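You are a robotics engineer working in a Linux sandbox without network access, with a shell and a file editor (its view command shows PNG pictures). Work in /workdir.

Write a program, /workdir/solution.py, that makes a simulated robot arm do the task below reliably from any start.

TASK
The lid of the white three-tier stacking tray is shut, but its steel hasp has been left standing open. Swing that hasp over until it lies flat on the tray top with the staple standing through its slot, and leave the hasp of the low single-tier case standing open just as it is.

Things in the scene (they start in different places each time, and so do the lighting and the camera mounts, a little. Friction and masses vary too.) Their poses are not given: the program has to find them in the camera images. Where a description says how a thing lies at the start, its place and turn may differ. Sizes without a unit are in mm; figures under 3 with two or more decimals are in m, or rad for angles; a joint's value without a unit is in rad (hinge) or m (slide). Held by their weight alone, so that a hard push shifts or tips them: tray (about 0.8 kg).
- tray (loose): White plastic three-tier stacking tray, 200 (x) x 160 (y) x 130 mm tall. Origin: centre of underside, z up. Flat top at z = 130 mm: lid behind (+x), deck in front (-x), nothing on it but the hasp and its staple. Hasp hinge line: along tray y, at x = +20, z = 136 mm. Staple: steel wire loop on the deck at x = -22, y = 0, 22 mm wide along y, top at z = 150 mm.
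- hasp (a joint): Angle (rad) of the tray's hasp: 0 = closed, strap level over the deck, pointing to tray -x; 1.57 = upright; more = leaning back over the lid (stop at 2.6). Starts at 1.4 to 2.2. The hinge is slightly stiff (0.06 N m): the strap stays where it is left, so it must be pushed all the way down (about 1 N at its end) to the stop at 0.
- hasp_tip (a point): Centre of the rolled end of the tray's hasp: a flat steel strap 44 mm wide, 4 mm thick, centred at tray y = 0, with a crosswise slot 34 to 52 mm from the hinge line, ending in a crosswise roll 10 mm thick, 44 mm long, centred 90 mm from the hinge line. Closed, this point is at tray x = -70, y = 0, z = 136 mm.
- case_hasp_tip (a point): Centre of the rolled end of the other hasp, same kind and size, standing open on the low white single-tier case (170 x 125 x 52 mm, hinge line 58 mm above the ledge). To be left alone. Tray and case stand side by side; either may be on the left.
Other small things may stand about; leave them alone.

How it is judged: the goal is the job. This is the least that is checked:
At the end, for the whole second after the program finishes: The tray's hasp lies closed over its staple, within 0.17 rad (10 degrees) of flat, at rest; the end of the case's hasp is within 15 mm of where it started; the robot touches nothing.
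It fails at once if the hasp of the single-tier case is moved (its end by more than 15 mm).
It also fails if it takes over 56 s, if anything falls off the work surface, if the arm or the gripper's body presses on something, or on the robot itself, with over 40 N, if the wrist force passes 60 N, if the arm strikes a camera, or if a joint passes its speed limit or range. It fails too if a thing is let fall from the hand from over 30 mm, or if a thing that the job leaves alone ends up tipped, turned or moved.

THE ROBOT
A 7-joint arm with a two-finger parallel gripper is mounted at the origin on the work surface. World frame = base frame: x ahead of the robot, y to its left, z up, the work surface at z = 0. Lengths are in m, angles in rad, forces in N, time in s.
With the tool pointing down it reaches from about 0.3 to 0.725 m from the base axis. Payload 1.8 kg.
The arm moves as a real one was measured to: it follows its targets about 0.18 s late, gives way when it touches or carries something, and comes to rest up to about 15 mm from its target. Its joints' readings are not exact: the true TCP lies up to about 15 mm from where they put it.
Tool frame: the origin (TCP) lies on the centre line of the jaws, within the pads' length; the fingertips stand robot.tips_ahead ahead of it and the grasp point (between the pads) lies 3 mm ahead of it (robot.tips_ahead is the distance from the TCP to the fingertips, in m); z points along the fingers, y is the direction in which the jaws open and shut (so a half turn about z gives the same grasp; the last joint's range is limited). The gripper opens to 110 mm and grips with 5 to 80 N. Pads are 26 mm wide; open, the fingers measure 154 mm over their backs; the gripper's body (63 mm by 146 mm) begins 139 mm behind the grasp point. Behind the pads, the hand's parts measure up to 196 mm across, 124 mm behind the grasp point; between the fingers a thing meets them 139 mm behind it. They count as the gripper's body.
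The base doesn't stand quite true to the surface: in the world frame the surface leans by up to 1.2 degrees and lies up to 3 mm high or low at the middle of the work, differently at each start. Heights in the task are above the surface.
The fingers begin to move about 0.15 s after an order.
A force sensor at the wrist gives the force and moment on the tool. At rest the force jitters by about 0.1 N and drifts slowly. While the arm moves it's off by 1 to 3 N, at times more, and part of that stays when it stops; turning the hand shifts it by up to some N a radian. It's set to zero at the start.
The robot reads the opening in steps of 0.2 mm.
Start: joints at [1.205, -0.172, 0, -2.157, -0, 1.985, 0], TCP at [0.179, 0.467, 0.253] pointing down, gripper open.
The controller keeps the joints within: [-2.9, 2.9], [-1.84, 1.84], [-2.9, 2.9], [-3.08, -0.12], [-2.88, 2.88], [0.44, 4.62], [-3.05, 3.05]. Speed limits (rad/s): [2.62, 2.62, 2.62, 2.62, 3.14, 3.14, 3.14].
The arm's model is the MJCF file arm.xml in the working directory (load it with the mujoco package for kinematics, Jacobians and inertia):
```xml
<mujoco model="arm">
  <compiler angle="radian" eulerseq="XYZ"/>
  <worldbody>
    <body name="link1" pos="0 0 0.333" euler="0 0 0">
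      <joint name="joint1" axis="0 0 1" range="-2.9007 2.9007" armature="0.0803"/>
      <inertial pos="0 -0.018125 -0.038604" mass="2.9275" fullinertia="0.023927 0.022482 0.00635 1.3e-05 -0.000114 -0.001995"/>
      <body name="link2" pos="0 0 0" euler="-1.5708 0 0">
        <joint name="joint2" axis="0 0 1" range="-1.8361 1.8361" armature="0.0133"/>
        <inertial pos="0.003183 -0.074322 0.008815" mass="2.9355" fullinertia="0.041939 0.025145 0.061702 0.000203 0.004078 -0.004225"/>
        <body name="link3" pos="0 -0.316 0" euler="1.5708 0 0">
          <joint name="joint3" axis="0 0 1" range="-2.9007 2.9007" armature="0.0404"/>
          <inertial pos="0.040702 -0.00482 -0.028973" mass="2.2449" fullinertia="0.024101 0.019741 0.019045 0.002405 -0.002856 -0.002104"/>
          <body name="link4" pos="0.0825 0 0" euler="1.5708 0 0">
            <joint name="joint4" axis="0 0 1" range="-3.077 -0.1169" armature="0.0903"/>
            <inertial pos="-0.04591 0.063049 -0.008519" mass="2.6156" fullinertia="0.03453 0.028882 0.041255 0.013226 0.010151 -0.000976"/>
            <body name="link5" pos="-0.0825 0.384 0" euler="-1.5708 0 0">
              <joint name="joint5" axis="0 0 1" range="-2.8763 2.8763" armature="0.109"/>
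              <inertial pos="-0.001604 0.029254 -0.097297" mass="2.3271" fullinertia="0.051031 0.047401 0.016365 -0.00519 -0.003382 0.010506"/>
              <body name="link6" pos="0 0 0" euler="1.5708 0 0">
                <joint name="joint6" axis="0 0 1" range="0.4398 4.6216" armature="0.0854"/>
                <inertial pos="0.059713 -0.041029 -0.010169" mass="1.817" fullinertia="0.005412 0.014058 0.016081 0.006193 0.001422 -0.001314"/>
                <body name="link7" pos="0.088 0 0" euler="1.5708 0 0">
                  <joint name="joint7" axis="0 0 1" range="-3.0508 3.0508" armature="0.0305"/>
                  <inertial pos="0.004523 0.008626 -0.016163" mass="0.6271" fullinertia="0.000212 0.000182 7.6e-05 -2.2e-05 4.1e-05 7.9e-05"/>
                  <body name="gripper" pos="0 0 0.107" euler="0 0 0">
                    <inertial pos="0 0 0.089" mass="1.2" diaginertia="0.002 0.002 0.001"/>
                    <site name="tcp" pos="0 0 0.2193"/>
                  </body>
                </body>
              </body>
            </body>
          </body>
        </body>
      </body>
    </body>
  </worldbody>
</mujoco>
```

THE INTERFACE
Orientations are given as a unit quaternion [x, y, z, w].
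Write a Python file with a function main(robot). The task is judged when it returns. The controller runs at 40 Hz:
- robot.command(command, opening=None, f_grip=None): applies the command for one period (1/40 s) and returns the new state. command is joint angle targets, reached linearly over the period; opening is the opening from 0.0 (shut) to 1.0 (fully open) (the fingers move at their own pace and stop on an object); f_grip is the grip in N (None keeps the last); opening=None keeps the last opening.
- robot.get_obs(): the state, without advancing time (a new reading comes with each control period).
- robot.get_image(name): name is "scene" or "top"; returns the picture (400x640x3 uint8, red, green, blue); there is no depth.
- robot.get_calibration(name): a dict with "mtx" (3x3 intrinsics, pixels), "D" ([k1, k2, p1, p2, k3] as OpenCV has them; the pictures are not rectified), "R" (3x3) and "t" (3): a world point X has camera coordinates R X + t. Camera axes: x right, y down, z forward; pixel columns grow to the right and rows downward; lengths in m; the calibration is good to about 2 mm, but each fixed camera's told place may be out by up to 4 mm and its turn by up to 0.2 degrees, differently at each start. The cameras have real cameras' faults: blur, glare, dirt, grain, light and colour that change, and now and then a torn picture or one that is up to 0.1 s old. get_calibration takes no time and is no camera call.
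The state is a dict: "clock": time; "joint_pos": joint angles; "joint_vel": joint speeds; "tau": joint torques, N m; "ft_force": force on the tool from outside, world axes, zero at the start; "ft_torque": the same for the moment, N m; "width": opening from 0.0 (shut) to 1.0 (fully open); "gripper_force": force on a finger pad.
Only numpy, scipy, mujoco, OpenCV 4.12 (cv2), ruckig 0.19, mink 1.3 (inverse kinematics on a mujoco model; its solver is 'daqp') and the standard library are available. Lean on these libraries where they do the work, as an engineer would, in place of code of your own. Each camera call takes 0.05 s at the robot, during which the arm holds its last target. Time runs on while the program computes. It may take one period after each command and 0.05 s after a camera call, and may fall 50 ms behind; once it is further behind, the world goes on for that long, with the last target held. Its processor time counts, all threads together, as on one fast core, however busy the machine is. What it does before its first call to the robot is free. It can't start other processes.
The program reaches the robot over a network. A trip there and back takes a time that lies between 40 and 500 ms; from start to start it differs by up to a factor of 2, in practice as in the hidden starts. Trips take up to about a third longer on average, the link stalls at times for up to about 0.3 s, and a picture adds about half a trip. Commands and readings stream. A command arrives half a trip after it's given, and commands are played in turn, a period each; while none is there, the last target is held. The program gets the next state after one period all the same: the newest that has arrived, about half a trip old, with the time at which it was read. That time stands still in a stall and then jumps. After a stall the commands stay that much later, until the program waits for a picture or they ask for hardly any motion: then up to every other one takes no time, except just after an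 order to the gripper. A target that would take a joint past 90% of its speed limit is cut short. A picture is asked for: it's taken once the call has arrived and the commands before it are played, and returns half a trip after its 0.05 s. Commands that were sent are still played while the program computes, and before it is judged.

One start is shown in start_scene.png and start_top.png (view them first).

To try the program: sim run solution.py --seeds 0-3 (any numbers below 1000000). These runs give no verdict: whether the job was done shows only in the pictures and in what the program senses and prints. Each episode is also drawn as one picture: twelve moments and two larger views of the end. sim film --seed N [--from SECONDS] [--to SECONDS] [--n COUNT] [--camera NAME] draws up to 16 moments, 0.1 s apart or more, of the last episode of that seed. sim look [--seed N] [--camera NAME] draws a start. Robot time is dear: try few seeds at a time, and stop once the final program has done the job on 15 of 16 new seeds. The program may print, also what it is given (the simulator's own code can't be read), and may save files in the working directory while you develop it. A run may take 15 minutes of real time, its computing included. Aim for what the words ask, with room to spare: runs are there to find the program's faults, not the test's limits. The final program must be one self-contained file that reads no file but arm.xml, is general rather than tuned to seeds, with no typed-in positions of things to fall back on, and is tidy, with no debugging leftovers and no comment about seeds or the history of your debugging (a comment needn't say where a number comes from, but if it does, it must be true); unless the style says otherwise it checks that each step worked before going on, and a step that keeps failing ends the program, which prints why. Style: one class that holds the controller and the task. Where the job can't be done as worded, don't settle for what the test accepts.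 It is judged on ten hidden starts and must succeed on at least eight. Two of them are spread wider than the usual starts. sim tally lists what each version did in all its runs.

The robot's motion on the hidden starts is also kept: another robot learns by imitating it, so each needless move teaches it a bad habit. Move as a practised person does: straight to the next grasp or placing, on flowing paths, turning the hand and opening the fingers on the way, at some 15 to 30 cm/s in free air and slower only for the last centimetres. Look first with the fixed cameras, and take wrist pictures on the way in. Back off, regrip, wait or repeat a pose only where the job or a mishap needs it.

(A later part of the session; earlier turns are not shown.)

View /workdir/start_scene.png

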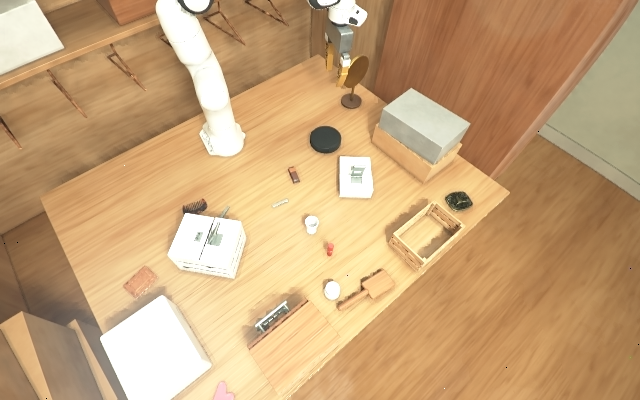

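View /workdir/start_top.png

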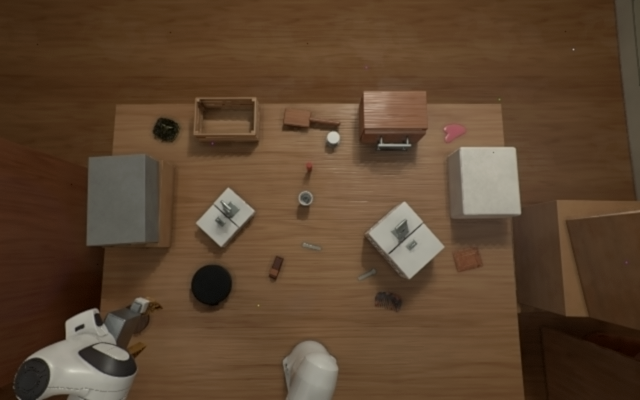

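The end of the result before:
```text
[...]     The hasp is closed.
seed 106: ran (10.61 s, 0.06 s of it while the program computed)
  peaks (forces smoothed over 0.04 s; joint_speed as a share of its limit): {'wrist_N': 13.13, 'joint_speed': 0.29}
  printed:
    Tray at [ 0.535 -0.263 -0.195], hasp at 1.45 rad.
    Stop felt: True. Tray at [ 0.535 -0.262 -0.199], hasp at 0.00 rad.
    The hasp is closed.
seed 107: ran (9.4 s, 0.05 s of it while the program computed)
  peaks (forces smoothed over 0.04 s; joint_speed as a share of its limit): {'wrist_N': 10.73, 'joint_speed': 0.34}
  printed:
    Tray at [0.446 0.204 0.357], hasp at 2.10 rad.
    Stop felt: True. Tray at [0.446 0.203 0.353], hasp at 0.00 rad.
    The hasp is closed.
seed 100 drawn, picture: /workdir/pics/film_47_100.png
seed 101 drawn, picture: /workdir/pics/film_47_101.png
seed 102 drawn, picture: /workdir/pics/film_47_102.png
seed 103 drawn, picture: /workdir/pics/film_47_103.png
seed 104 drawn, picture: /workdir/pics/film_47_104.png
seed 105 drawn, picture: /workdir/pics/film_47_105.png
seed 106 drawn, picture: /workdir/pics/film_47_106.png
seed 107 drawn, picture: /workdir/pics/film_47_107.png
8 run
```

```bash
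cd /workdir; sim run solution.py --seeds 108-115 | grep -v -e printed -e drawn; python - <<'E'
import cv2,glob,numpy as np
for name,rng in(('a',range(100,108)),('b',range(108,116))):
    t=[]
    for s in rng:
        im=cv2.imread(sorted(glob.glob(f'pics/film_*_{s}.png'))[-1])[675:]
        a=np.hstack([im[100:360,130:500],im[110:370,740:1070]]);a=cv2.resize(a,None,fx=1.4,fy=1.4,interpolation=cv2.INTER_CUBIC);cv2.putText(a,str(s),(5,25),0,.8,(0,255,255),2);t.append(a)
    cv2.imwrite(f'dev/end_{name}.png',np.vstack([np.hstack(t[i:i+2]) for i in range(0,8,2)]))
E
sim tally solution.py
```

View /workdir/dev/end_a.png

View /workdir/dev/end_b.png

```text
seed 108: ran (9.72 s, 0.07 s of it while the program computed)
  peaks (forces smoothed over 0.04 s; joint_speed as a share of its limit): {'wrist_N': 10.51, 'joint_speed': 0.22}
    Tray at [ 0.549  0.185 -0.5  ], hasp at 1.85 rad.
    Stop felt: True. Tray at [ 0.55   0.185 -0.496], hasp at 0.00 rad.
    The hasp is closed.
seed 109: ran (10.58 s, 0.07 s of it while the program computed)
  peaks (forces smoothed over 0.04 s; joint_speed as a share of its limit): {'wrist_N': 6.31, 'joint_speed': 0.31}
    Tray at [ 0.47  -0.309 -0.496], hasp at 2.05 rad.
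    Stop felt: True. Tray at [ 0.471 -0.311 -0.497], hasp at 0.00 rad.
    The hasp is closed.
seed 110: ran (10.13 s, 0.07 s of it while the program computed)
  peaks (forces smoothed over 0.04 s; joint_speed as a share of its limit): {'wrist_N': 9.45, 'joint_speed': 0.27}
    Tray at [ 0.529 -0.185  0.337], hasp at 1.75 rad.
    Stop felt: True. Tray at [ 0.528 -0.185  0.337], hasp at 0.00 rad.
    The hasp is closed.
seed 111: ran (9.12 s, 0.06 s of it while the program computed)
  peaks (forces smoothed over 0.04 s; joint_speed as a share of its limit): {'wrist_N': 11.27, 'joint_speed': 0.23}
    Tray at [ 0.538  0.084 -0.231], hasp at 1.55 rad.
    Stop felt: True. Tray at [ 0.538  0.085 -0.231], hasp at 0.00 rad.
    The hasp is closed.
seed 112: ran (9.43 s, 0.05 s of it while the program computed)
  peaks (forces smoothed over 0.04 s; joint_speed as a share of its limit): {'wrist_N': 9.3, 'joint_speed': 0.22}
    Tray at [ 0.378  0.348 -0.796], hasp at 1.90 rad.
    Stop felt: True. Tray at [ 0.379  0.347 -0.797], hasp at 0.00 rad.
    The hasp is closed.
seed 113: ran (8.8 s)
  peaks (forces smoothed over 0.04 s; joint_speed as a share of its limit): {'wrist_N': 9.97, 'joint_speed': 0.37}
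    Tray at [0.447 0.154 0.52 ], hasp at 2.00 rad.
    Stop felt: True. Tray at [0.446 0.154 0.514], hasp at 0.00 rad.
    The hasp is closed.
seed 114: ran (10.12 s, 0.05 s of it while the program computed)
  peaks (forces smoothed over 0.04 s; joint_speed as a share of its limit): {'wrist_N': 10.18, 'joint_speed': 0.31}
    Tray at [ 0.458 -0.321  0.114], hasp at 1.45 rad.
    Stop felt: True. Tray at [ 0.458 -0.321  0.113], hasp at 0.00 rad.
    The hasp is closed.
seed 115: ran (10.04 s, 0.06 s of it while the program computed)
  peaks (forces smoothed over 0.04 s; joint_speed as a share of its limit): {'wrist_N': 9.82, 'joint_speed': 0.31}
    Tray at [ 0.385 -0.258  0.488], hasp at 1.75 rad.
    Stop felt: True. Tray at [ 0.385 -0.258  0.487], hasp at 0.00 rad.
    The hasp is closed.
8 run
version 1, dev/capture.py: 8 runs, on seeds 0-7; peak wrist force 0 N, highest fall 0 mm, largest shift of a thing to be left alone 0 mm
version 2, dev/probe.py: 1 runs, on seeds 3; peak wrist force 5 N, highest fall 0 mm, largest shift of a thing to be left alone 0 mm
version 3, dev/dbg.py: 2 runs, on seeds 3,5; peak wrist force 12 N, highest fall 0 mm, largest shift of a thing to be left alone 0 mm
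version 4, dev/dbg.py: 4 runs, on seeds 0-1,4,6; peak wrist force 13 N, highest fall 0 mm, largest shift of a thing to be left alone 0 mm
version 5, dev/dbg.py: 4 runs, on seeds 1,10-12; peak wrist force 11 N, highest fall 0 mm, largest shift of a thing to be left alone 0 mm
version 6, dev/capture.py: 20 runs, on seeds 20-39; peak wrist force 0 N, highest fall 0 mm, largest shift of a thing to be left alone 0 mm
version 7, solution.py as it stands: 16 runs, on seeds 100-115; peak wrist force 14 N, highest fall 0 mm, largest shift of a thing to be left alone 0 mm
```

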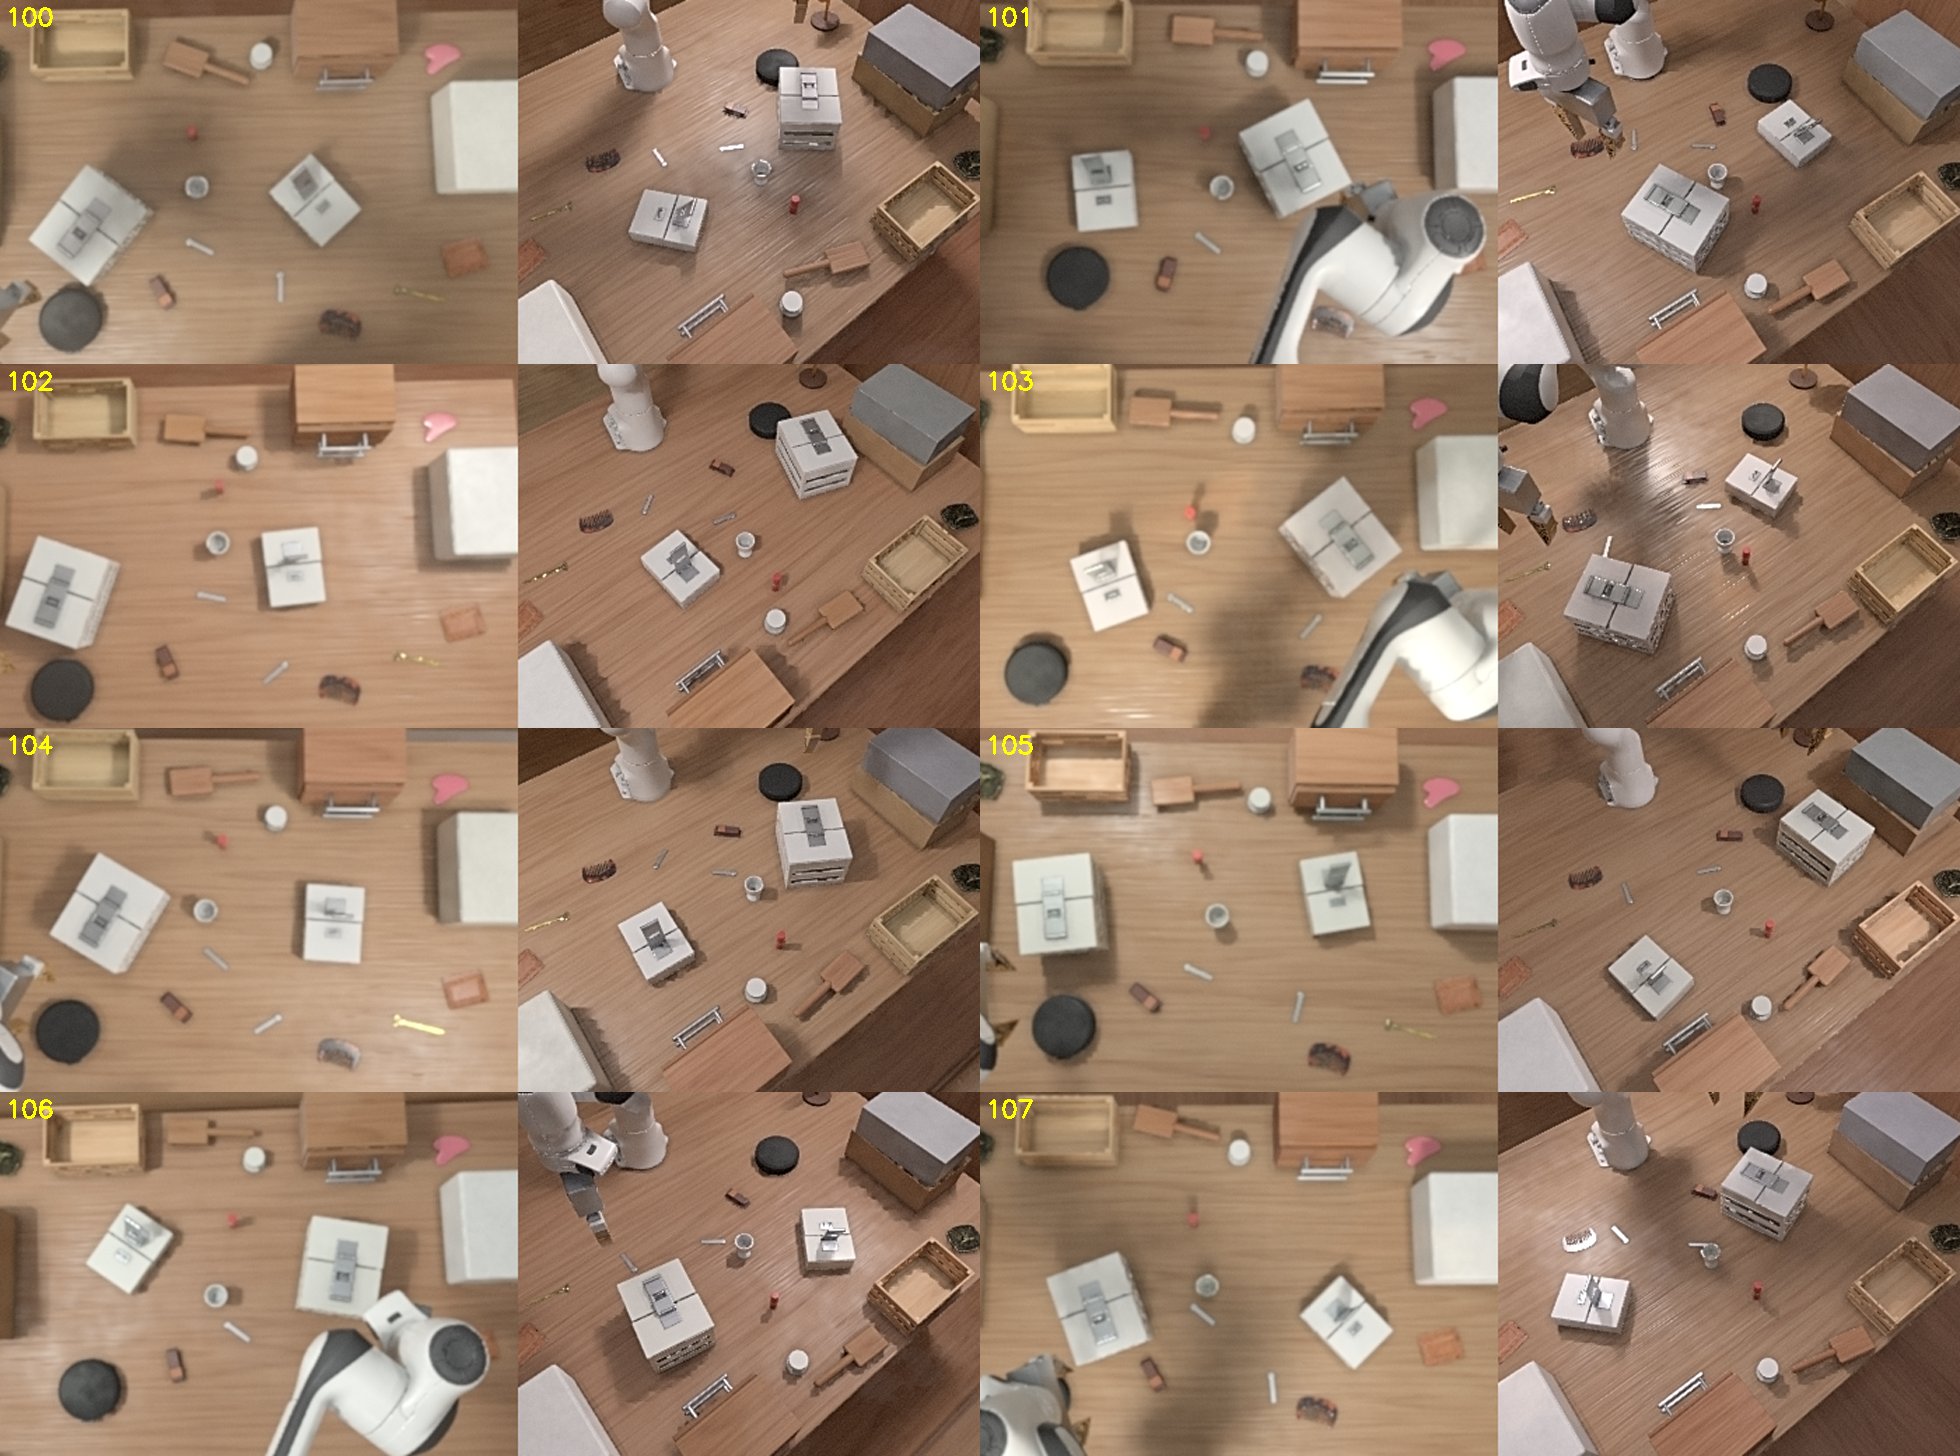

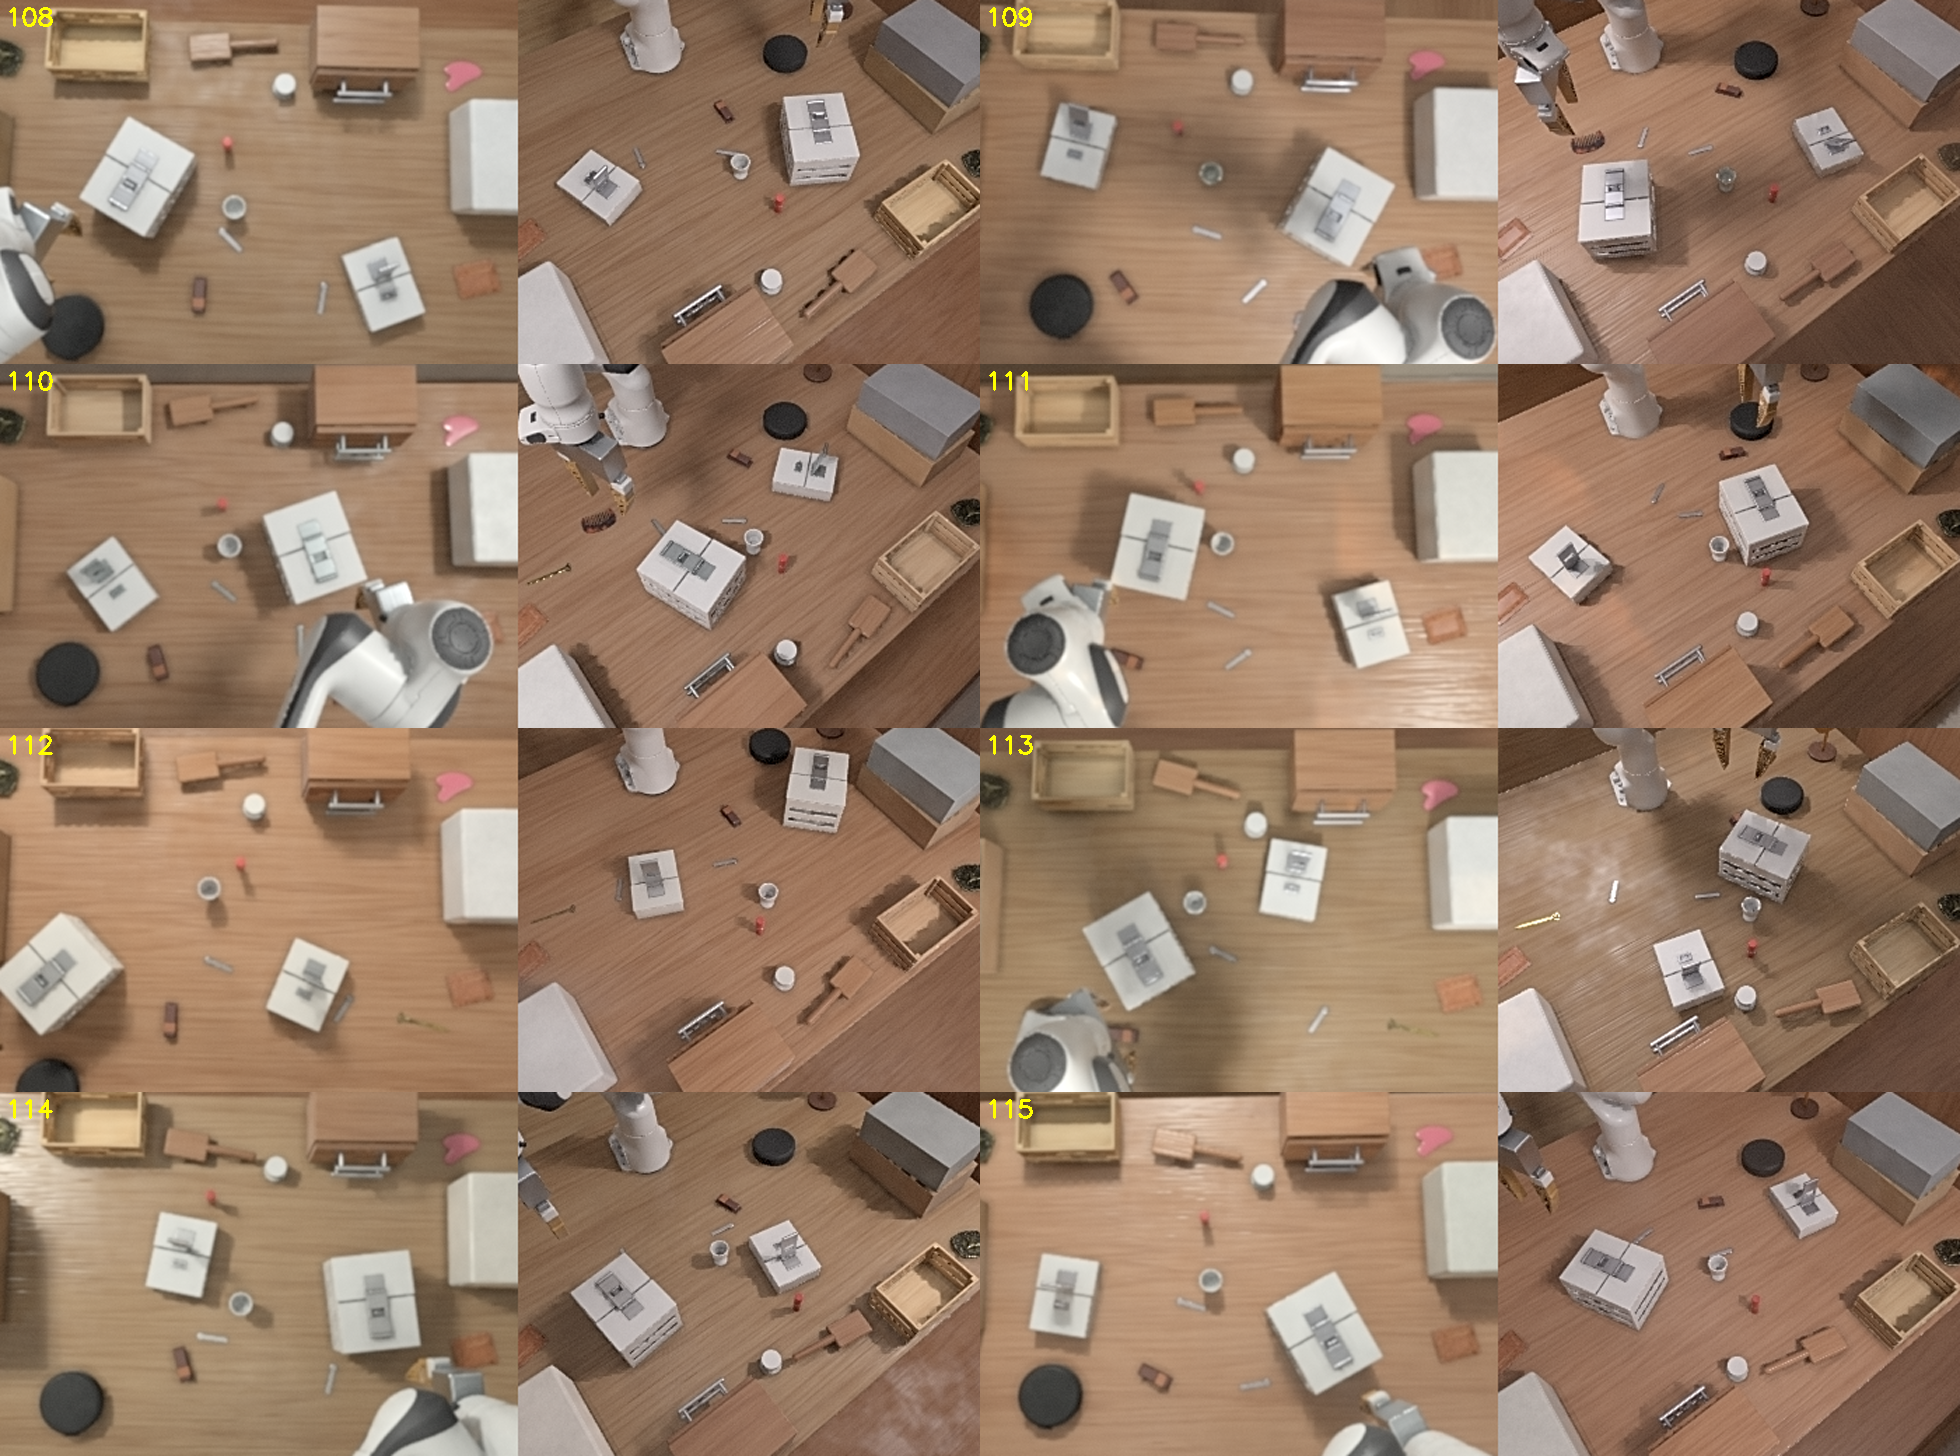

